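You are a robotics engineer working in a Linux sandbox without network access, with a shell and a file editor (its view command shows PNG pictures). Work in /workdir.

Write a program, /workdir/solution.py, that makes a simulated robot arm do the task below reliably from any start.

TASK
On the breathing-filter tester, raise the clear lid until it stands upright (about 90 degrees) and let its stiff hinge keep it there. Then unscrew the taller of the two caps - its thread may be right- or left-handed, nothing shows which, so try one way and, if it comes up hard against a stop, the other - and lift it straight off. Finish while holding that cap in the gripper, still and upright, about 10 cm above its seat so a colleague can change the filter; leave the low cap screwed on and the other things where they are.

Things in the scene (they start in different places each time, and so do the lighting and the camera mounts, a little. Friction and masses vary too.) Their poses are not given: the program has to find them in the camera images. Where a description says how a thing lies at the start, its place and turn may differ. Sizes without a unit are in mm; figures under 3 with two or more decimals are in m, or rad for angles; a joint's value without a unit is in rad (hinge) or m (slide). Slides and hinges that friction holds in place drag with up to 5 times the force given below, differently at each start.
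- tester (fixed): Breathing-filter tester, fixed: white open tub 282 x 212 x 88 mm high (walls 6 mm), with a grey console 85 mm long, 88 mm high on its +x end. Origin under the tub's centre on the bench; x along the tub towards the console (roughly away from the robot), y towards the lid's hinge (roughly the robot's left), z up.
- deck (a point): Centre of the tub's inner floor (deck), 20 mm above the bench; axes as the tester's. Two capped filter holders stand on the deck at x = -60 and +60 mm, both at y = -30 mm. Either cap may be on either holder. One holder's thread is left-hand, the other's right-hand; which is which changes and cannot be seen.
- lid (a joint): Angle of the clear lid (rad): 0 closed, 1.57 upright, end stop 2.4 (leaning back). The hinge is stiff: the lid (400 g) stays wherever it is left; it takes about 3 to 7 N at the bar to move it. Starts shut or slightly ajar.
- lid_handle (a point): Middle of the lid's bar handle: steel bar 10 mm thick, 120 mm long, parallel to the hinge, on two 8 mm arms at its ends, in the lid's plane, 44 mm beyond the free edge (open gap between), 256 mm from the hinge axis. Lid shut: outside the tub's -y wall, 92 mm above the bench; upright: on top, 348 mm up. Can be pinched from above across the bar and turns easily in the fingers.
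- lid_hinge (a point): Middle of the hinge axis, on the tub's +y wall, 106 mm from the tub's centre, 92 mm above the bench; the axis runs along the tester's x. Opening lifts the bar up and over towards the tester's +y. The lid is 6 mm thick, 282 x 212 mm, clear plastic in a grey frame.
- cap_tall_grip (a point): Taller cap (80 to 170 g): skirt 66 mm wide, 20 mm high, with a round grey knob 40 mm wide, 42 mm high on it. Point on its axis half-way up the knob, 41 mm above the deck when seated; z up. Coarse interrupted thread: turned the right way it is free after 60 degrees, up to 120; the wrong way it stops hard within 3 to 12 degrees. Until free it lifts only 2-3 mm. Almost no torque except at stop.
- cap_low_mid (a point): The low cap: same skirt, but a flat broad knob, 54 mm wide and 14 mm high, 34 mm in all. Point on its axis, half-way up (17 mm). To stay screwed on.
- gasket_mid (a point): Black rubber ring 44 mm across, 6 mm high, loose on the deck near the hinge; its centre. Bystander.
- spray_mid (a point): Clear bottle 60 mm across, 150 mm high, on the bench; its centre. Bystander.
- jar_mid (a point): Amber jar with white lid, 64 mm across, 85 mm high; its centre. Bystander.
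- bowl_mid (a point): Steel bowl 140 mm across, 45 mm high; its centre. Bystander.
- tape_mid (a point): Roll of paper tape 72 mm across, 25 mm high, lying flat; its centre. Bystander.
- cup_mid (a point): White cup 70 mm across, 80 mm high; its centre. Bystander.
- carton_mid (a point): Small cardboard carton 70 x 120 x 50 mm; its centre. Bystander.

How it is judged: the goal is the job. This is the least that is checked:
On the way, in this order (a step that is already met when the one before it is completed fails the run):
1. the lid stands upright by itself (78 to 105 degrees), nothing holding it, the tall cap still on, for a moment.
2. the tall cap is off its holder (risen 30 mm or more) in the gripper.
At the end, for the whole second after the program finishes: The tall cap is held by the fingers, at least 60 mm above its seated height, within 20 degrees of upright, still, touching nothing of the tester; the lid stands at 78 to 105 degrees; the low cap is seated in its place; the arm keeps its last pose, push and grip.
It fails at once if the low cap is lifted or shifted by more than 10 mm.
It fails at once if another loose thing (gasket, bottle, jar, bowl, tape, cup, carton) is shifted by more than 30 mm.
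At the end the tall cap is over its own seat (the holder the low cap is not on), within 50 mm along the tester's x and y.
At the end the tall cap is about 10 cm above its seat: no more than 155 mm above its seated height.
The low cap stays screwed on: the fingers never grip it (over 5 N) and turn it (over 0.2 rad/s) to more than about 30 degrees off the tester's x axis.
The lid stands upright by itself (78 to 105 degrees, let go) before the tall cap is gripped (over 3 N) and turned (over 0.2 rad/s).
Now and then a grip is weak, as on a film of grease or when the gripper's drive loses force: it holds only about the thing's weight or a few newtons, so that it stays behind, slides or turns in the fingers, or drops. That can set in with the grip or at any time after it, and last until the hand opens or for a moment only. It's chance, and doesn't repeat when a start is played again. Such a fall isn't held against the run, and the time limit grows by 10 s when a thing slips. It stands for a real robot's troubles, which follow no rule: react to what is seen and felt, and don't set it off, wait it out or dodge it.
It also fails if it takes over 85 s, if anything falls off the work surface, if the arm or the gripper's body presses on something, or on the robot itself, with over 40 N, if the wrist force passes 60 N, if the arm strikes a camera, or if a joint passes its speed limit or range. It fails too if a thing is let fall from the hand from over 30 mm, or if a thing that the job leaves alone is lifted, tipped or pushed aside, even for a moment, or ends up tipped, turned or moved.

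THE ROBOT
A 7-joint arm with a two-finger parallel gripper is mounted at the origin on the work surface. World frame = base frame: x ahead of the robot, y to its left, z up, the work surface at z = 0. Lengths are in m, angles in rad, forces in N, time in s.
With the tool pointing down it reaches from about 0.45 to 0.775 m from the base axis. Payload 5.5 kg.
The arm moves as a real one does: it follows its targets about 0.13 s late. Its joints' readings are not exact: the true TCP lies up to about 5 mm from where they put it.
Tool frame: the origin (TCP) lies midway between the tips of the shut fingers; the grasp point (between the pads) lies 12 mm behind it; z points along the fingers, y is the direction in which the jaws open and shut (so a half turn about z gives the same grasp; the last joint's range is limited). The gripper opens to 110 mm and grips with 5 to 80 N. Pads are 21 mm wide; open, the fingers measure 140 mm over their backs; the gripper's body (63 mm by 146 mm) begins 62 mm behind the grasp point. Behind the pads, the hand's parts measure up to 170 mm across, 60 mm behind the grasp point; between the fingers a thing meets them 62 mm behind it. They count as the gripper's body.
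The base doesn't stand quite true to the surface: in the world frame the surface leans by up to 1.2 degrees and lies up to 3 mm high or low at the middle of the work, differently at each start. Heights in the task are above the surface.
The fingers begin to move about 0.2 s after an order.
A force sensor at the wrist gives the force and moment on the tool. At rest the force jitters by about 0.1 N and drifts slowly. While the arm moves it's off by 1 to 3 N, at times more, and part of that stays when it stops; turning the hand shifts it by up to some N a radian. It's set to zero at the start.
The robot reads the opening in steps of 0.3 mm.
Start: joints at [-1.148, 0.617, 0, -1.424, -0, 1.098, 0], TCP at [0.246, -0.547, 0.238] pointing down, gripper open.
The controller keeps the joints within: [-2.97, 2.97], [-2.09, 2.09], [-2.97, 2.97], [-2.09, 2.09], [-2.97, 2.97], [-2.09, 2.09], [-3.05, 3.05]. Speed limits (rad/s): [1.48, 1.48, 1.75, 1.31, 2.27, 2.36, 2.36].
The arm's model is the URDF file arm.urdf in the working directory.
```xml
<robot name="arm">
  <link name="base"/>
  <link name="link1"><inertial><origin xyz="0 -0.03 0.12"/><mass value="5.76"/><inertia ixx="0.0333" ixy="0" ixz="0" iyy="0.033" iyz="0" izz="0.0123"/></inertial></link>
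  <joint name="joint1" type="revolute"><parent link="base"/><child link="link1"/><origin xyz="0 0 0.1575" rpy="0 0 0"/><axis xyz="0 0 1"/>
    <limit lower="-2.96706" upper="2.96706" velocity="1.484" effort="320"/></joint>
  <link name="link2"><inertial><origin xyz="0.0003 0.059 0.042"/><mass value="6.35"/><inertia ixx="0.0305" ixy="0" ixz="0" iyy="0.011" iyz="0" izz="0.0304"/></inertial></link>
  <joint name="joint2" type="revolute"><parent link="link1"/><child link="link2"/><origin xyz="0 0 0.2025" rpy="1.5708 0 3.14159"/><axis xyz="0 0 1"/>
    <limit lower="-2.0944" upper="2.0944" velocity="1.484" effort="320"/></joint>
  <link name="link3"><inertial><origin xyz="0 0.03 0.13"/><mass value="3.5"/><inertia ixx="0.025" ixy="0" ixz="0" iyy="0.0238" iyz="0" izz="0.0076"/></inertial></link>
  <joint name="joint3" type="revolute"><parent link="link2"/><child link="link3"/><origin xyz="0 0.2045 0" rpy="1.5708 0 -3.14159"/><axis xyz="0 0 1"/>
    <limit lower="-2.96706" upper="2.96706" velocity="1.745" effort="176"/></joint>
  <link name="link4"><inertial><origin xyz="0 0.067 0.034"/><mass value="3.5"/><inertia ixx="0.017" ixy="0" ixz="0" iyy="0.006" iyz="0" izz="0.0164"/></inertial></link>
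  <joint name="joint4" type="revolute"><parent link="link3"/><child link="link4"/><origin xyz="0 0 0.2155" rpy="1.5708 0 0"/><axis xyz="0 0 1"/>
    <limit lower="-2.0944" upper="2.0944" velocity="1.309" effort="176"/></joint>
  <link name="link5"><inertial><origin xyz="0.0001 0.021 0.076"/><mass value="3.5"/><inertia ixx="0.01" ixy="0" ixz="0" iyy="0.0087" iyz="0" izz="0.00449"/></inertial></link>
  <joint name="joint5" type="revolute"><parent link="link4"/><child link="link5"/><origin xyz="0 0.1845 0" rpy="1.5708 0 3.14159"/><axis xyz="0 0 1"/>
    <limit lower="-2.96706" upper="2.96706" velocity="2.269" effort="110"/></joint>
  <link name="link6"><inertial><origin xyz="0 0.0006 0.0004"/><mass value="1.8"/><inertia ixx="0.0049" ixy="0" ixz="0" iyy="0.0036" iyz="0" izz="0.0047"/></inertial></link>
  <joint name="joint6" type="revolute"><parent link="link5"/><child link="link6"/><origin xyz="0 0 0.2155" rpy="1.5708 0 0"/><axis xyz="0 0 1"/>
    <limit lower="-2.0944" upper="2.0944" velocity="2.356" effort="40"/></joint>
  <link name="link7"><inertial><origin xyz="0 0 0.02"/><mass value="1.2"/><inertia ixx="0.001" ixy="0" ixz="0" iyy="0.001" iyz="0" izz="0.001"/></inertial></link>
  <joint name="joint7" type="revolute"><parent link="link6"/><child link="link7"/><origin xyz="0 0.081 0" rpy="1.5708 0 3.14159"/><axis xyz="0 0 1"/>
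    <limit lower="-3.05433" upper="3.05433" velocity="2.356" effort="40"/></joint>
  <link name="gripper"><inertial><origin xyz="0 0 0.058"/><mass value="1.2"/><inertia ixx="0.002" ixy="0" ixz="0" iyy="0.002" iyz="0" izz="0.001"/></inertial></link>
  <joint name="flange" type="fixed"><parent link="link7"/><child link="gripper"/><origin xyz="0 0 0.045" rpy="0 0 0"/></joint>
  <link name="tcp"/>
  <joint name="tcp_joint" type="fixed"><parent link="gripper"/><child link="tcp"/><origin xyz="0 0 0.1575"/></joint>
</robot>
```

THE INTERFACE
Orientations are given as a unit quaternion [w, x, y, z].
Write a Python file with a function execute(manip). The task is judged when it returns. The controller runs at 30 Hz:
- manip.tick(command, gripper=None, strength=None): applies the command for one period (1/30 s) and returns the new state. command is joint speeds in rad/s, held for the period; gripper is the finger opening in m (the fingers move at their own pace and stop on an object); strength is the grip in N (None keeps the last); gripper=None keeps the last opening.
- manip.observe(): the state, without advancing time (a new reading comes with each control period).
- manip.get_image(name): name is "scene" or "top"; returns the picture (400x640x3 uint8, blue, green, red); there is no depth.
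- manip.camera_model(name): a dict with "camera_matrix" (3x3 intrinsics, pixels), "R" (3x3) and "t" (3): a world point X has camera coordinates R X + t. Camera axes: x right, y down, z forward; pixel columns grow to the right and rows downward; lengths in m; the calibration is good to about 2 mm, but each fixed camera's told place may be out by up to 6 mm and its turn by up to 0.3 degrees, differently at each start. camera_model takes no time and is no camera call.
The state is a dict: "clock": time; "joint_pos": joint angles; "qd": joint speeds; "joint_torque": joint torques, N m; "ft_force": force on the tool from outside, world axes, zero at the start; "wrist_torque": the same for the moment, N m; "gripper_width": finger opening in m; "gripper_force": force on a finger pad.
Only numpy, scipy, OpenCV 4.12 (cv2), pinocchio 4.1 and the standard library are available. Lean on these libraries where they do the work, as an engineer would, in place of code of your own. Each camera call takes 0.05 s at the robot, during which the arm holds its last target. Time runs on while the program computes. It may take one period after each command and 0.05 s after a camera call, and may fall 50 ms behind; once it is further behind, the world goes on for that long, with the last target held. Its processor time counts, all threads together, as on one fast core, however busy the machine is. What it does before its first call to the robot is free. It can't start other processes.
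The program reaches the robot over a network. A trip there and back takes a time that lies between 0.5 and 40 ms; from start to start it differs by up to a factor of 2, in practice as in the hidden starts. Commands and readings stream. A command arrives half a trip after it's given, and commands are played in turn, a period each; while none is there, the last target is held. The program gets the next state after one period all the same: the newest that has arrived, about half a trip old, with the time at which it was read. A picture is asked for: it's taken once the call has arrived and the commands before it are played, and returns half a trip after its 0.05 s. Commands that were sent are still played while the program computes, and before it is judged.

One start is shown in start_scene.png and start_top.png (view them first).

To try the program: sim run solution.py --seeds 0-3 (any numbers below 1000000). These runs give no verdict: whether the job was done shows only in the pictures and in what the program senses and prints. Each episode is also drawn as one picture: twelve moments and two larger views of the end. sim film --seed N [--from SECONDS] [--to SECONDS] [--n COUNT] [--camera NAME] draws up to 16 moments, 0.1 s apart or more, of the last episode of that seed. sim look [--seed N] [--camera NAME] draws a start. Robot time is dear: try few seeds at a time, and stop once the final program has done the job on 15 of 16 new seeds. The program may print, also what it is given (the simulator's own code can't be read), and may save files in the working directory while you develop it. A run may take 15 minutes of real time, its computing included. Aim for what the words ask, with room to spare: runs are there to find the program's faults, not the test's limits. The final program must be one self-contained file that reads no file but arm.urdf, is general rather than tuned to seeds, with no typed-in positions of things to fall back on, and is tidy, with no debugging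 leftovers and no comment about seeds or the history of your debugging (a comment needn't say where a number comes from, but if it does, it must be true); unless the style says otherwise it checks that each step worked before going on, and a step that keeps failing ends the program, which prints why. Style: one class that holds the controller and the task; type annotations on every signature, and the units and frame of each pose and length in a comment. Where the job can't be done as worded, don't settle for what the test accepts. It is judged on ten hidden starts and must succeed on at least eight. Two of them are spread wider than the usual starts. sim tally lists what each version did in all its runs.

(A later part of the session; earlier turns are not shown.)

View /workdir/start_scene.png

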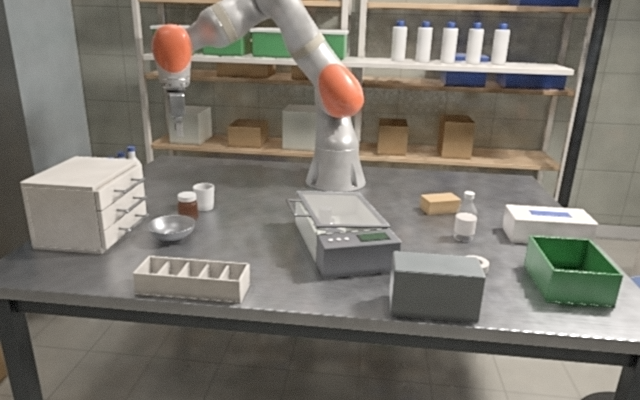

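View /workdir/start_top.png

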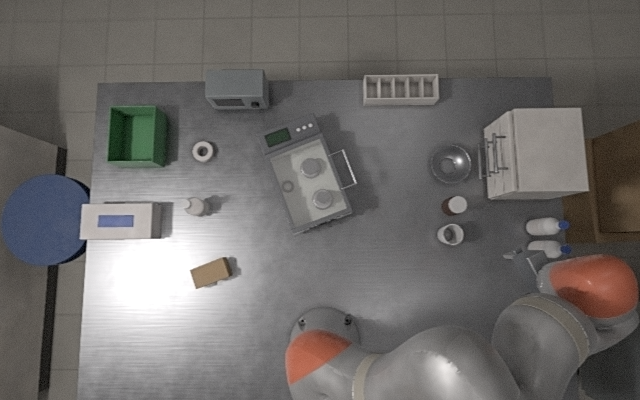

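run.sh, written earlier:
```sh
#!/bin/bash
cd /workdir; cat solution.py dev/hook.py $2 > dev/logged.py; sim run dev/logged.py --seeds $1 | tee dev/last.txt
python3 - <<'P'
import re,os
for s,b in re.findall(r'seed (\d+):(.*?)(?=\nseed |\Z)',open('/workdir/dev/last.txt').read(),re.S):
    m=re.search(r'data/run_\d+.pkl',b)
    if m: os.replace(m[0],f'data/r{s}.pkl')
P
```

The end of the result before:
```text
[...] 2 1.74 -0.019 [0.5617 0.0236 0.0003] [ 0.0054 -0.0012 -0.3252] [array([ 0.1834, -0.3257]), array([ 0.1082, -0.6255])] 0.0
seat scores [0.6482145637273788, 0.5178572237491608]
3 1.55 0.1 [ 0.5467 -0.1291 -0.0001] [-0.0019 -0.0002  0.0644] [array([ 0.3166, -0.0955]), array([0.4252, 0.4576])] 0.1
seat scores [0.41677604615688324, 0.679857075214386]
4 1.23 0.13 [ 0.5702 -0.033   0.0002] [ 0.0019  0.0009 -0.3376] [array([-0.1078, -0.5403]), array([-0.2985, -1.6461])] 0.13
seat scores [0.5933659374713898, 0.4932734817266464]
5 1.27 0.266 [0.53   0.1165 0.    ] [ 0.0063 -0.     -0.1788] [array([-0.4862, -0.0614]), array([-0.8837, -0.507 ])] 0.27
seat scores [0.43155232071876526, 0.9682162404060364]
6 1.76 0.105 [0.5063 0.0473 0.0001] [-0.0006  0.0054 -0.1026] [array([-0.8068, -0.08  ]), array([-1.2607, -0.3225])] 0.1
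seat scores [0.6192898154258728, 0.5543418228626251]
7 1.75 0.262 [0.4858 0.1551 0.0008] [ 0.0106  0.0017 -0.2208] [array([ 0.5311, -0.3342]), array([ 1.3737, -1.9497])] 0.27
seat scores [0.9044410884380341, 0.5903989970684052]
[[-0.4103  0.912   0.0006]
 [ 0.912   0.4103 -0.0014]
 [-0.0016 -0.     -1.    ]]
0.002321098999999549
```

```bash
cd /workdir; dev/run.sh 0; python3 -c "import matplotlib; print(matplotlib.__version__)"
```

```text
seed 0: ran (31.05 s, 0.63 s of it while the program computed)
  peaks (forces smoothed over 0.04 s; joint_speed as a share of its limit): {'wrist_N': 20.77, 'joint_speed': 0.7}
  printed:
      0.0-  0.0 locate_tester() -> 0.2604853316542303 at [ -42.3 -542.4  238. ] w 110.5 g 0.0 pk 0.0
      4.9-  6.7 pinch(0.01, 60.0) -> True at [   0.  -138.7  141.9] w 9.1 g 60.0 pk 15.6
      6.7- 11.3 swing_lid(0.26,) -> None at [ -0.  107.1 342.2] w 9.1 g 60.0 pk 23.7
    The lid stands at 88 degrees.
    seat scores [1.1418049931526184, 0.7371813356876373]
     14.3- 14.3 tall_seat() -> 0 at [ -47.2 -383.3  403.3] w 39.9 g 0.0 pk 0.0
     18.3- 19.8 pinch(0.04, 8.0) -> True at [-60.3 -30.1  54. ] w 39.9 g 8.0 pk 7.5
     21.8- 23.3 pinch(0.04, 30.0) -> True at [-60.3 -29.8  54. ] w 39.5 g 30.0 pk 5.7
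     23.3- 24.0 turn_cap(1.571,) -> False at [-60.4 -29.5  54. ] w 39.5 g 30.0 pk 11.5
     24.0- 27.4 turn_cap(-1.571,) -> True at [-60.  -29.5  54. ] w 39.5 g 30.0 pk 13.4
     27.4- 28.3 pull_cap() -> False at [-60.  -29.5  54. ] w 39.5 g 30.0 pk 13.7
     28.3- 29.4 turn_cap(-2.182,) -> False at [-60.  -29.5  54. ] w 39.5 g 30.0 pk 20.3
      0.0- 29.4 run() -> None at [-60.  -29.5  54. ] w 39.5 g 30.0 pk 23.7
    data/run_152202.pkl [ 0.4902 -0.0604  0.0007] [ 0.0024  0.0019 -0.3876] [array([-0.0219, -0.4884]), array([-0.051 , -1.5794])]
seed 0 drawn, picture: /workdir/pics/film_9_0.png
1 run
Traceback (most recent call last):
  File "<string>", line 1, in <module>
    import matplotlib; print(matplotlib.__version__)
    ^^^^^^^^^^^^^^^^^
ModuleNotFoundError: No module named 'matplotlib'
```

View /workdir/pics/film_9_0.png

```bash
cd /workdir; cat > dev/tr.py <<'E'
import sys,pickle,numpy as np
L=pickle.load(open(f'data/r{sys.argv[1]}.pkl','rb'));R=np.array(L['rows']);T=L['tester'];A=T[:3,:3]
f=lambda v,p=1:' '.join(f'{x:6.{p}f}' for x in v)
for sp in sys.argv[2:]:
    a,b,k=map(float,sp.split(':'));print('t | cmd | meas | F | M | w g yaw')
    for r in R[(R[:,0]>=a)&(R[:,0]<=b)][::int(k)]:
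        print(f'{r[0]:5.2f}|',f((r[1:4]-T[:3,3])@A*1e3),'|',f((r[4:7]-T[:3,3])@A*1e3),'|',f(r[7:10]@A),'|',f(r[10:13]@A,2),'|',f([r[13]*1e3,r[14],np.degrees(r[15])]))
E
python3 dev/tr.py 0 0:4.9:12 4.9:6.8:2 6.8:12.5:5 18.3:19.9:3 23.2:24.2:1 24.2:27.4:6 27.6:29.4:2
```

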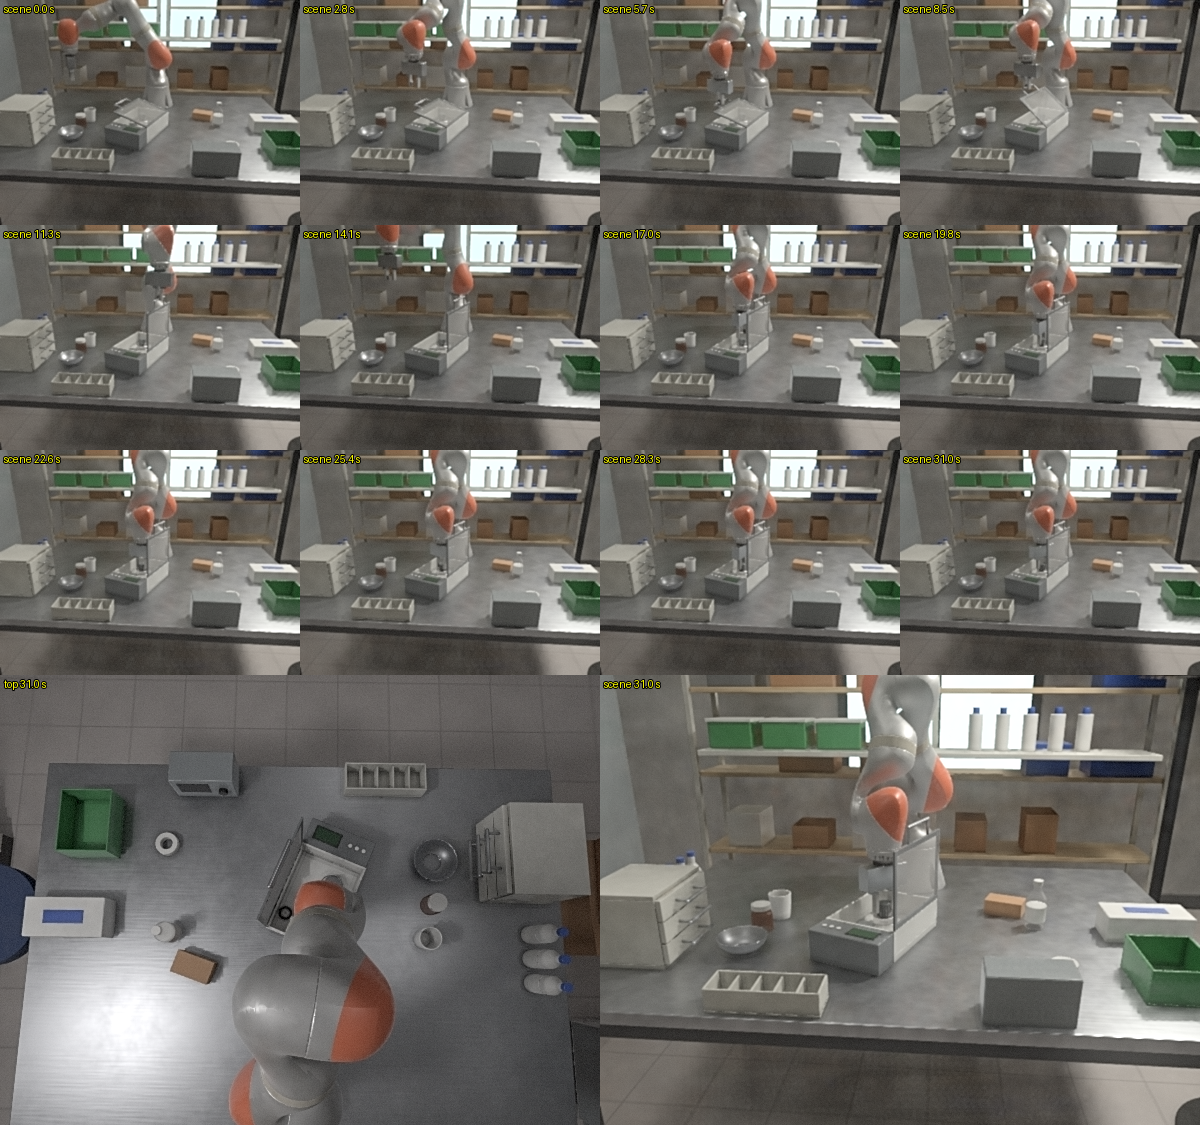

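```text
t | cmd | meas | F | M | w g yaw
 0.97|  -42.3 -542.4  238.0 |  -42.3 -542.4  238.0 |    0.1    0.1   -0.1 |   0.01   0.00   0.01 |  110.5    0.0  -43.6
 1.38|  -42.3 -542.4  240.5 |  -42.3 -542.4  239.9 |   -0.0    0.2   -0.2 |  -0.00   0.01   0.00 |   44.4    0.0  -43.6
 1.77|  -36.4 -485.9  240.4 |  -39.1 -513.1  240.4 |   -1.4   -0.5   -0.6 |  -0.10   0.01  -0.01 |   39.9    0.0  -40.4
 2.17|  -21.9 -348.2  240.1 |  -26.0 -394.7  240.3 |   -2.4   -1.3    0.0 |  -0.03   0.03  -0.01 |   39.9    0.0  -27.5
 2.58|   -7.1 -206.9  239.8 |  -10.4 -246.7  239.9 |   -1.6   -0.4    0.5 |   0.02   0.03  -0.00 |   39.9    0.0  -11.5
 2.98|   -0.2 -141.6  239.6 |   -1.2 -152.2  239.6 |   -0.5    0.9   -0.0 |   0.09   0.04  -0.01 |   39.9    0.0   -1.2
 3.38|   -0.1 -141.3  188.8 |    0.1 -141.3  205.7 |   -1.3   -1.5   -1.7 |  -0.02   0.03  -0.00 |   39.9    0.0   -0.0
 3.77|   -0.0 -141.3  181.7 |   -0.1 -141.3  185.0 |   -1.0   -0.8    0.3 |  -0.03   0.03  -0.01 |   39.9    0.0   -0.0
 4.17|   -0.0 -141.3  164.9 |   -0.0 -141.3  170.6 |   -1.0   -1.0    0.3 |  -0.02   0.04  -0.02 |   39.9    0.0    0.0
 4.58|    0.0 -141.4  148.1 |   -0.0 -141.4  152.7 |   -1.2   -0.4   -0.5 |  -0.02   0.05  -0.01 |   39.9    0.0    0.0
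t | cmd | meas | F | M | w g yaw
 4.91|    0.0 -141.4  142.0 |   -0.0 -141.4  143.4 |   -0.6   -0.5   -0.4 |  -0.02   0.04   0.00 |   39.9    0.0   -0.0
 4.97|    0.0 -141.4  141.9 |    0.0 -141.4  142.6 |   -1.1   -0.8   -0.6 |  -0.03   0.04  -0.01 |   39.9    0.0    0.0
 5.04|    0.0 -141.4  141.9 |   -0.0 -141.4  142.2 |   -1.3   -1.1   -0.3 |  -0.02   0.04  -0.01 |   39.9    0.0    0.0
 5.11|    0.0 -141.4  141.9 |   -0.0 -141.4  142.0 |   -1.3   -0.9    0.1 |  -0.03   0.04  -0.02 |   39.9    0.0    0.0
 5.17|    0.0 -141.4  141.9 |    0.0 -141.4  142.0 |   -1.3   -0.9   -0.1 |  -0.04   0.03  -0.00 |   39.9    0.0    0.0
 5.24|    0.0 -141.4  141.9 |    0.0 -141.4  141.9 |   -1.3   -0.8   -0.0 |  -0.03   0.03   0.00 |   39.9    0.0    0.0
 5.31|    0.0 -141.4  141.9 |    0.0 -141.4  141.9 |   -1.2   -0.8   -0.2 |  -0.02   0.04  -0.02 |   39.9    0.0    0.0
 5.38|    0.0 -141.4  141.9 |    0.0 -141.4  141.9 |   -1.3   -0.5   -0.0 |  -0.03   0.03  -0.01 |   39.9    0.0    0.0
 5.44|    0.0 -141.4  141.9 |    0.0 -141.4  141.9 |   -1.5   -0.7    0.2 |  -0.04   0.03  -0.00 |   39.9    0.0   -0.0
 5.51|    0.0 -141.4  141.9 |   -0.0 -141.4  141.9 |   -1.2   -0.7    0.1 |  -0.03   0.04  -0.01 |   39.9    0.0    0.0
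 5.58|    0.0 -141.4  141.9 |    0.0 -141.4  141.9 |   -1.1   -0.6   -0.4 |  -0.04   0.03  -0.02 |   39.9    0.0    0.0
 5.64|    0.0 -141.4  141.9 |   -0.0 -141.4  141.9 |   -1.2   -0.7   -0.1 |  -0.03   0.05  -0.00 |   25.9    0.0    0.0
 5.71|    0.0 -141.1  141.9 |   -0.0 -140.9  141.9 |    0.2   14.8   -2.0 |   2.99  -0.14   0.01 |   13.9    8.0    0.0
 5.78|    0.0 -139.9  141.9 |    0.0 -140.4  141.9 |   -0.2   15.0   -1.5 |   2.99  -0.10   0.01 |   12.6    8.0    0.1
 5.84|    0.0 -138.7  141.9 |   -0.0 -139.6  141.9 |    0.1   15.1   -2.0 |   3.01  -0.10   0.00 |   11.3    8.0    0.1
 5.91|    0.0 -137.5  141.9 |   -0.0 -138.7  141.9 |   -0.4    3.6   -1.8 |   0.68  -0.06   0.02 |    9.7    8.1    0.1
 5.97|    0.0 -137.4  141.9 |    0.0 -138.5  141.9 |   -0.6   -9.2   -1.9 |  -1.65  -0.03   0.03 |    9.7    8.0    0.0
 6.04|    0.0 -138.1  141.9 |    0.0 -138.4  141.9 |   -0.5  -13.4   -2.2 |  -2.47  -0.04   0.02 |    9.7    8.0   -0.0
 6.11|    0.0 -139.0  141.9 |    0.0 -138.6  141.9 |   -0.6   -8.7   -2.1 |  -1.54  -0.05   0.03 |    9.7    8.0   -0.0
 6.17|    0.0 -139.4  141.9 |   -0.0 -138.7  141.9 |   -0.6   -0.1   -1.9 |   0.08  -0.06   0.03 |    9.7    8.0   -0.0
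 6.24|    0.0 -139.4  141.9 |   -0.0 -138.8  141.9 |   -0.8    6.5   -2.3 |   1.27  -0.07   0.06 |    9.1   60.0    0.0
 6.31|    0.0 -139.2  141.9 |   -0.0 -138.8  141.9 |   -0.6    7.6   -2.2 |   1.54  -0.09   0.05 |    9.1   60.0    0.0
 6.38|    0.0 -139.1  141.9 |   -0.0 -138.8  141.9 |   -0.4    7.2   -2.3 |   1.42  -0.06   0.04 |    9.1   60.0    0.0
 6.44|    0.0 -138.9  141.9 |   -0.0 -138.7  141.9 |   -0.6    6.1   -2.2 |   1.23  -0.07   0.05 |    9.1   60.0    0.0
 6.51|    0.0 -138.8  141.9 |   -0.0 -138.7  141.9 |   -0.6    4.3   -2.1 |   0.95  -0.06   0.05 |    9.1   60.0    0.0
 6.58|    0.0 -138.7  141.9 |   -0.0 -138.7  141.9 |   -0.6    2.9   -2.3 |   0.65  -0.07   0.05 |    9.1   60.0    0.0
 6.64|    0.0 -138.7  141.9 |   -0.0 -138.7  141.9 |   -0.3    1.7   -2.1 |   0.40  -0.08   0.05 |    9.1   60.0    0.0
 6.71|    0.0 -138.6  142.0 |   -0.0 -138.6  141.9 |   -0.7    0.8   -2.4 |   0.25  -0.09   0.05 |    9.1   60.0    0.0
 6.78|    0.0 -138.5  142.3 |   -0.0 -138.6  141.9 |   -0.1   -0.2   -4.4 |   0.07  -0.13   0.06 |    9.1   60.0    0.0
t | cmd | meas | F | M | w g yaw
 6.81|    0.0 -138.4  142.7 |   -0.1 -138.6  141.9 |    0.5   -0.6   -6.4 |  -0.01  -0.20   0.07 |    9.1   60.0    0.0
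 6.97|    0.1 -137.6  145.7 |   -0.0 -138.3  143.3 |    0.1   -1.7   -5.8 |  -0.30  -0.19   0.06 |    9.1   60.0   -0.0
 7.14|    0.1 -136.0  150.9 |   -0.0 -137.3  146.9 |   -0.2   -3.0   -5.3 |  -0.70  -0.17   0.06 |    9.1   60.0   -0.0
 7.31|    0.1 -133.6  158.3 |    0.0 -135.7  152.7 |    0.5   -5.1   -6.5 |  -1.25  -0.21   0.07 |    9.1   60.0   -0.0
 7.47|    0.2 -130.4  167.6 |    0.0 -133.2  160.5 |   -0.2   -7.0   -6.4 |  -1.78  -0.15   0.06 |    9.1   60.0   -0.0
 7.64|    0.2 -126.0  178.7 |    0.1 -129.8  170.3 |   -0.2  -10.2   -5.3 |  -2.33  -0.13   0.06 |    9.1   60.0   -0.0
 7.81|    0.2 -120.5  191.3 |    0.2 -125.3  181.8 |    0.2  -11.7   -4.0 |  -2.63  -0.11   0.06 |    9.1   60.0   -0.0
 7.97|    0.2 -113.4  205.1 |    0.2 -119.4  194.7 |   -0.8  -13.8   -2.8 |  -2.97  -0.13   0.06 |    9.1   60.0   -0.0
 8.14|    0.2 -104.9  219.6 |    0.3 -112.2  208.7 |   -1.0  -15.5   -0.8 |  -3.24  -0.10   0.08 |    9.1   60.0   -0.0
 8.31|    0.2  -94.7  234.6 |    0.3 -103.2  223.4 |   -0.7  -19.1    1.8 |  -3.81  -0.06   0.08 |    9.1   60.0   -0.1
 8.47|    0.2  -83.0  249.5 |    0.4  -92.7  238.4 |   -1.0  -18.0    3.7 |  -3.60  -0.04   0.06 |    9.1   60.0   -0.1
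 8.64|    0.2  -69.7  264.1 |    0.4  -80.6  253.3 |   -0.2  -18.5    5.4 |  -3.87  -0.04   0.06 |    9.1   60.0   -0.1
 8.81|    0.2  -55.0  277.9 |    0.4  -67.0  267.7 |   -1.0  -20.2    8.4 |  -4.49   0.07   0.08 |    9.1   60.0   -0.1
 8.97|    0.2  -39.3  290.6 |    0.5  -52.1  281.3 |   -1.4  -18.3    8.7 |  -3.70   0.15   0.06 |    9.1   60.0   -0.1
 9.14|    0.2  -22.8  302.0 |    0.5  -36.1  293.7 |   -1.3  -15.8    9.3 |  -3.54   0.16   0.07 |    9.1   60.0   -0.1
 9.31|    0.2   -5.8  311.7 |    0.5  -19.4  304.7 |   -2.1  -17.6   12.3 |  -3.68   0.33   0.06 |    9.1   60.0   -0.1
 9.47|    0.2   11.2  320.0 |    0.4   -2.4  314.2 |   -2.1  -15.6   14.0 |  -3.38   0.33   0.06 |    9.1   60.0   -0.1
 9.64|    0.2   27.8  326.7 |    0.4   14.6  322.1 |   -0.4  -14.0   13.6 |  -3.06   0.29   0.05 |    9.1   60.0   -0.0
 9.81|    0.1   43.6  331.8 |    0.3   31.1  328.3 |   -2.6  -12.3   12.9 |  -2.81   0.33   0.05 |    9.1   60.0   -0.0
 9.97|    0.1   58.2  335.6 |    0.3   46.6  333.1 |   -4.0  -10.8   12.2 |  -2.57   0.31   0.05 |    9.1   60.0   -0.0
10.14|    0.0   71.4  338.2 |    0.3   61.0  336.6 |   -2.1   -8.9   11.3 |  -2.37   0.25   0.04 |    9.1   60.0   -0.0
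10.31|    0.0   82.8  340.0 |    0.2   73.8  339.0 |   -1.7   -9.4   10.9 |  -2.18   0.19   0.04 |    9.1   60.0   -0.0
10.47|   -0.0   92.2  341.0 |    0.2   84.7  340.5 |   -1.0   -7.6    9.4 |  -2.02   0.14   0.04 |    9.1   60.0   -0.0
10.64|   -0.0   99.5  341.7 |    0.1   93.6  341.4 |   -0.4   -8.3    7.2 |  -1.89   0.08   0.04 |    9.1   60.0   -0.0
10.81|   -0.0  104.5  342.0 |    0.1  100.3  341.9 |   -1.2   -7.6    5.6 |  -1.81   0.05   0.06 |    9.1   60.0   -0.0
10.97|    0.0  107.1  342.2 |    0.1  104.7  342.1 |   -0.5   -6.9    3.5 |  -1.75  -0.03   0.05 |    9.1   60.0   -0.0
11.14|    0.0  107.6  342.2 |    0.0  106.7  342.2 |   -1.0   -7.1    1.9 |  -1.75  -0.06   0.05 |    9.1   60.0   -0.0
11.31|    0.0  107.6  342.3 |    0.0  107.1  342.2 |   -0.6   -7.0    0.2 |  -1.78  -0.12   0.06 |    9.1   60.0   -0.0
11.47|   -0.0  107.1  342.2 |    0.1  107.1  342.2 |    0.1   -2.1   -0.3 |  -0.32  -0.21   0.04 |    9.7   20.0   -0.0
11.64|   -0.0  107.1  342.2 |    0.0  107.1  342.2 |   -1.5   -1.1   -0.0 |  -0.04   0.04  -0.01 |   32.1    0.0   -0.0
11.81|   -0.0  107.1  351.0 |   -0.1  107.1  342.8 |   -1.3   -0.9   -2.0 |  -0.04   0.04  -0.02 |   39.9    0.0    0.0
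11.97|   -0.1  107.2  387.2 |   -0.1  107.1  361.6 |   -0.2   -1.4   -2.0 |  -0.03   0.04  -0.02 |   39.9    0.0    0.0
12.14|   -0.1  106.9  402.2 |    0.2  107.3  392.3 |   -0.3   -0.6    1.9 |  -0.04   0.03  -0.01 |   39.9    0.0    0.0
12.31|   -1.3   95.3  402.2 |   -0.4  104.3  401.3 |   -0.9    0.8    0.4 |   0.04   0.03  -0.00 |   39.9    0.0    0.0
12.47|   -3.9   67.7  402.3 |   -1.9   88.2  402.1 |   -2.1    1.2    0.8 |   0.06   0.00  -0.01 |   39.9    0.0    0.0
t | cmd | meas | F | M | w g yaw
18.31|  -59.9  -30.1   54.1 |  -60.0  -30.1   55.5 |    1.3   -0.6    0.2 |  -0.03  -0.05   0.01 |   70.0    0.0  -90.0
18.41|  -59.9  -30.1   54.0 |  -60.0  -30.1   54.4 |    1.2   -0.5    0.1 |  -0.02  -0.05   0.00 |   70.0    0.0  -90.0
18.51|  -59.9  -30.1   54.0 |  -60.0  -30.1   54.1 |    1.0   -0.3    0.2 |  -0.02  -0.05  -0.01 |   70.0    0.0  -90.0
18.61|  -59.9  -30.1   54.0 |  -60.0  -30.1   54.0 |    1.1   -0.6    0.3 |  -0.02  -0.04  -0.01 |   70.0    0.0  -90.0
18.71|  -59.9  -30.1   54.0 |  -60.0  -30.1   54.0 |    1.1   -0.2    0.4 |  -0.02  -0.03   0.00 |   70.0    0.0  -90.0
18.81|  -59.9  -30.1   54.0 |  -60.0  -30.1   54.0 |    1.3   -0.3    0.4 |  -0.02  -0.04   0.01 |   70.0    0.0  -90.0
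18.91|  -59.9  -30.1   54.0 |  -60.0  -30.1   54.0 |    1.3   -0.3    0.2 |  -0.03  -0.04   0.00 |   70.0    0.0  -90.0
19.01|  -59.9  -30.1   54.0 |  -59.9  -30.1   54.0 |    1.1   -0.3   -0.1 |  -0.03  -0.03   0.00 |   65.1    0.0  -90.0
19.11|  -60.2  -30.1   54.0 |  -60.0  -30.1   54.0 |   -0.6    0.1    0.3 |   0.12   0.17  -0.02 |   39.9    8.0  -90.0
19.21|  -60.3  -30.1   54.0 |  -60.2  -30.0   54.0 |    1.1    0.3   -0.5 |   0.07  -0.05   0.00 |   39.9    8.0  -90.0
19.31|  -60.3  -30.1   54.0 |  -60.3  -30.1   54.0 |    1.2    0.2   -0.6 |   0.03  -0.04   0.00 |   39.9    8.0  -90.0
19.41|  -60.3  -30.1   54.0 |  -60.3  -30.1   54.0 |    1.0    0.2   -0.5 |   0.03  -0.04  -0.01 |   39.9    8.0  -90.0
19.51|  -60.3  -30.1   54.0 |  -60.3  -30.1   54.0 |    1.3    0.0   -0.6 |   0.04  -0.06   0.00 |   39.9    8.0  -90.0
19.61|  -60.3  -30.1   54.0 |  -60.3  -30.1   54.0 |    1.2    0.3   -0.8 |   0.05  -0.04  -0.00 |   39.9    8.0  -90.0
19.71|  -60.3  -30.1   54.0 |  -60.3  -30.0   54.0 |    1.0    0.2   -0.4 |   0.04  -0.06  -0.00 |   39.9    8.0  -90.0
19.81|  -60.3  -30.1   54.0 |  -60.3  -30.1   54.0 |    1.5    0.4   -0.8 |   0.05  -0.05   0.01 |   39.9    8.0  -90.0
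t | cmd | meas | F | M | w g yaw
23.21|  -60.3  -29.8   54.0 |  -60.3  -29.8   54.0 |   -1.8   -0.6    2.2 |   0.01   0.16  -0.01 |   39.5   30.0   -0.0
23.24|  -60.3  -29.8   54.0 |  -60.3  -29.8   54.0 |   -1.8   -1.0    2.3 |   0.02   0.17  -0.02 |   39.5   30.0    0.0
23.27|  -60.3  -29.8   54.0 |  -60.3  -29.9   54.0 |   -1.9   -0.5    2.1 |  -0.00   0.16  -0.03 |   39.5   30.0   -0.0
23.31|  -60.3  -29.8   54.0 |  -60.3  -29.9   54.0 |   -1.9   -0.5    2.3 |   0.02   0.15  -0.03 |   39.5   30.0   -0.0
23.34|  -60.3  -29.8   54.0 |  -60.3  -29.8   54.0 |   -1.7   -0.7    2.1 |   0.01   0.16  -0.02 |   39.5   30.0    0.0
23.38|  -60.3  -29.8   54.0 |  -60.3  -29.8   54.0 |   -1.9   -0.3    1.9 |   0.06   0.14  -0.03 |   39.5   30.0    0.0
23.41|  -60.3  -29.8   54.0 |  -60.3  -29.8   54.0 |   -1.6   -0.2    1.9 |   0.15   0.09  -0.03 |   39.5   30.0    0.1
23.44|  -60.3  -29.8   54.0 |  -60.3  -29.8   54.0 |   -1.8    0.5    1.4 |   0.21   0.09  -0.04 |   39.5   30.0    0.2
23.48|  -60.3  -29.8   54.0 |  -60.3  -29.8   54.0 |   -1.4    0.3    1.4 |   0.32   0.11  -0.05 |   39.5   30.0    0.4
23.51|  -60.3  -29.8   54.0 |  -60.3  -29.8   54.0 |   -2.0    1.8    1.1 |   0.47   0.14  -0.07 |   39.5   30.0    0.7
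23.54|  -60.3  -29.8   54.0 |  -60.3  -29.7   54.0 |   -1.8    2.6    1.2 |   0.65   0.20  -0.09 |   39.5   30.0    1.1
23.57|  -60.3  -29.8   54.0 |  -60.3  -29.7   54.0 |   -1.9    3.3    1.5 |   0.86   0.25  -0.11 |   39.5   30.0    1.5
23.61|  -60.3  -29.7   54.0 |  -60.3  -29.6   54.0 |   -2.5    4.0    1.6 |   1.03   0.36  -0.13 |   39.5   30.0    1.9
23.64|  -60.3  -29.7   54.0 |  -60.4  -29.6   54.0 |   -3.6    4.9    2.4 |   1.24   0.43  -0.16 |   39.5   30.0    2.4
23.68|  -60.3  -29.7   54.0 |  -60.4  -29.5   54.0 |   -4.8    5.4    3.3 |   1.47   0.53  -0.18 |   39.5   30.0    2.8
23.71|  -60.3  -29.6   54.0 |  -60.4  -29.4   54.0 |   -4.6    6.4    4.0 |   1.66   0.60  -0.21 |   39.5   30.0    3.3
23.74|  -60.4  -29.5   54.0 |  -60.4  -29.3   54.0 |   -4.5    8.1    4.2 |   1.89   0.68  -0.23 |   39.5   30.0    3.8
23.77|  -60.4  -29.5   54.0 |  -60.5  -29.2   54.0 |   -4.8    9.2    5.0 |   2.08   0.73  -0.23 |   39.5   30.0    4.3
23.81|  -60.4  -29.5   54.0 |  -60.4  -29.2   54.0 |   -3.9    7.7    3.5 |   1.79   0.61  -0.15 |   39.5   30.0    4.3
23.84|  -60.4  -29.5   54.0 |  -60.5  -29.2   54.0 |   -3.2    6.0    3.1 |   1.41   0.50  -0.10 |   39.5   30.0    3.9
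23.88|  -60.4  -29.5   54.0 |  -60.5  -29.2   54.0 |   -3.3    4.7    3.4 |   1.20   0.48  -0.10 |   39.5   30.0    3.6
23.91|  -60.4  -29.5   54.0 |  -60.4  -29.3   54.0 |   -2.9    4.0    2.5 |   1.08   0.46  -0.08 |   39.5   30.0    3.2
23.94|  -60.4  -29.5   54.0 |  -60.5  -29.3   54.0 |   -2.7    4.2    2.8 |   1.01   0.45  -0.09 |   39.5   30.0    3.0
23.98|  -60.4  -29.5   54.0 |  -60.5  -29.3   54.0 |   -3.1    3.3    2.3 |   0.95   0.43  -0.08 |   39.5   30.0    2.9
24.01|  -60.4  -29.5   54.0 |  -60.5  -29.3   54.0 |   -3.6    3.2    2.6 |   0.92   0.42  -0.07 |   39.5   30.0    2.8
24.04|  -60.4  -29.5   54.0 |  -60.5  -29.3   54.0 |   -3.3    3.4    2.2 |   0.90   0.42  -0.06 |   39.5   30.0    2.8
24.07|  -60.4  -29.5   54.0 |  -60.5  -29.3   54.0 |   -3.0    3.6    1.8 |   0.89   0.42  -0.07 |   39.5   30.0    2.7
24.11|  -60.4  -29.5   54.0 |  -60.4  -29.3   54.0 |   -3.0    3.4    2.4 |   0.84   0.38  -0.05 |   39.5   30.0    2.7
24.14|  -60.4  -29.4   54.0 |  -60.5  -29.3   54.0 |   -2.9    2.6    2.3 |   0.75   0.37  -0.05 |   39.5   30.0    2.6
24.18|  -60.4  -29.4   54.0 |  -60.5  -29.4   54.0 |   -2.8    2.1    2.4 |   0.60   0.34  -0.02 |   39.5   30.0    2.5
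t | cmd | meas | F | M | w g yaw
24.21|  -60.4  -29.4   54.0 |  -60.5  -29.3   54.0 |   -2.4    1.2    2.3 |   0.47   0.29  -0.03 |   39.5   30.0    2.2
24.41|  -60.4  -29.4   54.0 |  -60.4  -29.4   54.0 |   -1.7   -0.7    2.2 |   0.07   0.11   0.01 |   39.5   30.0   -0.2
24.61|  -60.4  -29.4   54.0 |  -60.4  -29.4   54.0 |   -0.9   -0.0    2.2 |   0.06   0.09   0.00 |   39.5   30.0   -3.0
24.81|  -60.4  -29.4   54.0 |  -60.4  -29.4   54.0 |   -2.0   -0.5    1.5 |   0.02   0.06   0.01 |   39.5   30.0   -5.9
25.01|  -60.4  -29.4   54.0 |  -60.4  -29.4   54.0 |   -1.1   -1.1    1.5 |  -0.01   0.04   0.01 |   39.5   30.0   -8.8
25.21|  -60.4  -29.4   54.0 |  -60.4  -29.4   54.0 |   -0.6   -0.5    2.0 |  -0.06   0.06  -0.01 |   39.5   30.0  -11.6
25.41|  -60.4  -29.4   54.0 |  -60.4  -29.4   54.0 |   -0.9    0.1    1.5 |  -0.10   0.04   0.02 |   39.5   30.0  -14.5
25.61|  -60.4  -29.4   54.0 |  -60.4  -29.4   54.0 |    0.0   -0.8    1.5 |  -0.15   0.03   0.02 |   39.5   30.0  -17.6
25.81|  -60.4  -29.4   54.0 |  -60.4  -29.4   54.0 |   -0.5   -1.0    2.8 |  -0.20   0.05   0.02 |   39.5   30.0  -23.5
26.01|  -60.4  -29.4   54.0 |  -60.3  -29.4   54.1 |   -0.6   -1.3    4.6 |  -0.26   0.09   0.02 |   39.5   30.0  -32.2
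26.21|  -60.3  -29.4   54.0 |  -60.3  -29.4   54.1 |    0.1   -1.6    4.8 |  -0.33   0.12   0.03 |   39.5   30.0  -41.3
26.41|  -60.3  -29.4   54.0 |  -60.2  -29.5   54.1 |    1.0   -1.5    7.2 |  -0.37   0.20   0.03 |   39.5   30.0  -50.5
26.61|  -60.2  -29.4   54.0 |  -60.1  -29.5   54.1 |    0.1   -1.0    9.5 |  -0.39   0.24   0.04 |   39.5   30.0  -59.7
26.81|  -60.2  -29.4   54.0 |  -60.1  -29.5   54.2 |   -0.1   -2.1    9.9 |  -0.37   0.32   0.06 |   39.5   30.0  -68.8
27.01|  -60.2  -29.5   54.0 |  -60.0  -29.5   54.2 |    0.6   -2.5   12.0 |  -0.33   0.41   0.06 |   39.5   30.0  -78.0
27.21|  -60.1  -29.5   54.0 |  -60.0  -29.5   54.2 |   -0.0   -2.1   12.7 |  -0.29   0.47   0.06 |   39.5   30.0  -85.2
t | cmd | meas | F | M | w g yaw
27.61|  -60.0  -29.5   54.0 |  -59.9  -29.6   54.2 |    0.2   -1.7   13.3 |  -0.27   0.53   0.06 |   39.5   30.0  -90.0
27.68|  -60.0  -29.5   54.0 |  -59.9  -29.6   54.2 |    0.1   -1.5   13.0 |  -0.27   0.52   0.07 |   39.5   30.0  -90.1
27.74|  -60.0  -29.5   54.0 |  -59.9  -29.6   54.2 |    0.3   -1.8   13.0 |  -0.28   0.52   0.06 |   39.5   30.0  -90.1
27.81|  -60.0  -29.5   54.0 |  -59.9  -29.6   54.2 |    0.4   -1.5   13.3 |  -0.27   0.53   0.06 |   39.5   30.0  -90.2
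27.88|  -60.0  -29.5   54.0 |  -59.9  -29.6   54.2 |    0.2   -1.7   13.2 |  -0.28   0.54   0.08 |   39.5   30.0  -90.2
27.94|  -60.0  -29.5   54.5 |  -59.9  -29.6   54.2 |    0.3   -1.8   10.9 |  -0.24   0.48   0.07 |   39.5   30.0  -90.2
28.01|  -60.0  -29.5   54.0 |  -60.0  -29.6   54.4 |    0.6   -0.9    0.8 |  -0.09   0.10   0.02 |   39.5   30.0  -90.2
28.07|  -60.0  -29.5   54.0 |  -59.9  -29.6   54.3 |    1.4   -0.7    4.5 |  -0.11   0.02   0.02 |   39.5   30.0  -90.2
28.14|  -60.0  -29.5   54.0 |  -59.9  -29.6   54.2 |    1.1   -0.9    9.5 |  -0.16   0.26   0.01 |   39.5   30.0  -90.2
28.21|  -60.0  -29.5   54.0 |  -59.9  -29.6   54.2 |    0.9   -0.9   11.6 |  -0.18   0.37   0.03 |   39.5   30.0  -90.2
28.27|  -60.0  -29.5   54.0 |  -59.9  -29.6   54.2 |    0.7   -1.3   12.3 |  -0.19   0.40   0.02 |   39.5   30.0  -90.2
28.34|  -60.0  -29.5   54.0 |  -59.9  -29.6   54.2 |    0.5   -1.2   12.8 |  -0.22   0.42   0.04 |   39.5   30.0  -90.2
28.41|  -60.0  -29.5   54.0 |  -59.8  -29.6   54.2 |    0.7   -1.8   13.0 |  -0.24   0.44   0.06 |   39.5   30.0  -90.4
28.48|  -60.0  -29.5   54.0 |  -59.8  -29.6   54.2 |    0.6   -2.4   12.9 |  -0.27   0.47   0.05 |   39.5   30.0  -90.9
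28.54|  -60.0  -29.5   54.0 |  -59.8  -29.6   54.2 |    0.9   -2.2   12.9 |  -0.26   0.48   0.08 |   39.5   30.0  -91.9
28.61|  -60.0  -29.5   54.0 |  -59.9  -29.6   54.2 |    0.8   -1.9   12.7 |  -0.26   0.49   0.07 |   39.5   30.0  -93.4
28.68|  -60.0  -29.5   54.0 |  -59.9  -29.6   54.2 |    0.8   -2.1   14.3 |  -0.25   0.50   0.08 |   39.5   30.0  -95.4
28.74|  -60.0  -29.5   54.0 |  -59.9  -29.6   54.2 |   -0.5   -1.9   14.4 |  -0.22   0.54   0.06 |   39.5   30.0  -97.9
28.81|  -60.0  -29.5   54.0 |  -59.9  -29.6   54.2 |    0.7   -2.3   14.4 |  -0.21   0.53   0.07 |   39.5   30.0 -100.7
28.88|  -60.0  -29.5   54.0 |  -59.9  -29.6   54.2 |   -0.3   -3.3   14.3 |  -0.20   0.57   0.06 |   39.5   30.0 -103.6
28.94|  -60.0  -29.6   54.0 |  -59.9  -29.6   54.2 |    0.8   -1.3   15.3 |  -0.16   0.57   0.07 |   39.5   30.0 -106.7
29.01|  -60.0  -29.6   54.0 |  -59.9  -29.6   54.2 |    1.3   -1.7   15.6 |  -0.14   0.59   0.07 |   39.5   30.0 -109.7
29.07|  -60.0  -29.6   54.0 |  -59.9  -29.6   54.2 |   -0.3   -0.1   14.6 |   0.35   0.98   0.15 |   39.5   30.0 -112.7
29.14|  -60.0  -29.5   54.0 |  -60.2  -29.4   54.2 |   -3.9    6.1   16.3 |   1.72   1.93   0.32 |   39.5   30.0 -115.6
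29.21|  -60.0  -29.5   54.0 |  -60.5  -29.0   54.1 |   -6.5    8.5   17.3 |   2.29   2.32   0.34 |   39.5   30.0 -117.5
29.27|  -60.0  -29.5   54.0 |  -60.4  -29.0   54.1 |   -3.6    6.2   16.0 |   1.74   1.61   0.07 |   39.5   30.0 -116.5
29.34|  -60.0  -29.5   54.0 |  -60.2  -29.1   54.2 |   -2.3    5.5   15.7 |   1.43   1.29   0.05 |   39.5   30.0 -115.4
```

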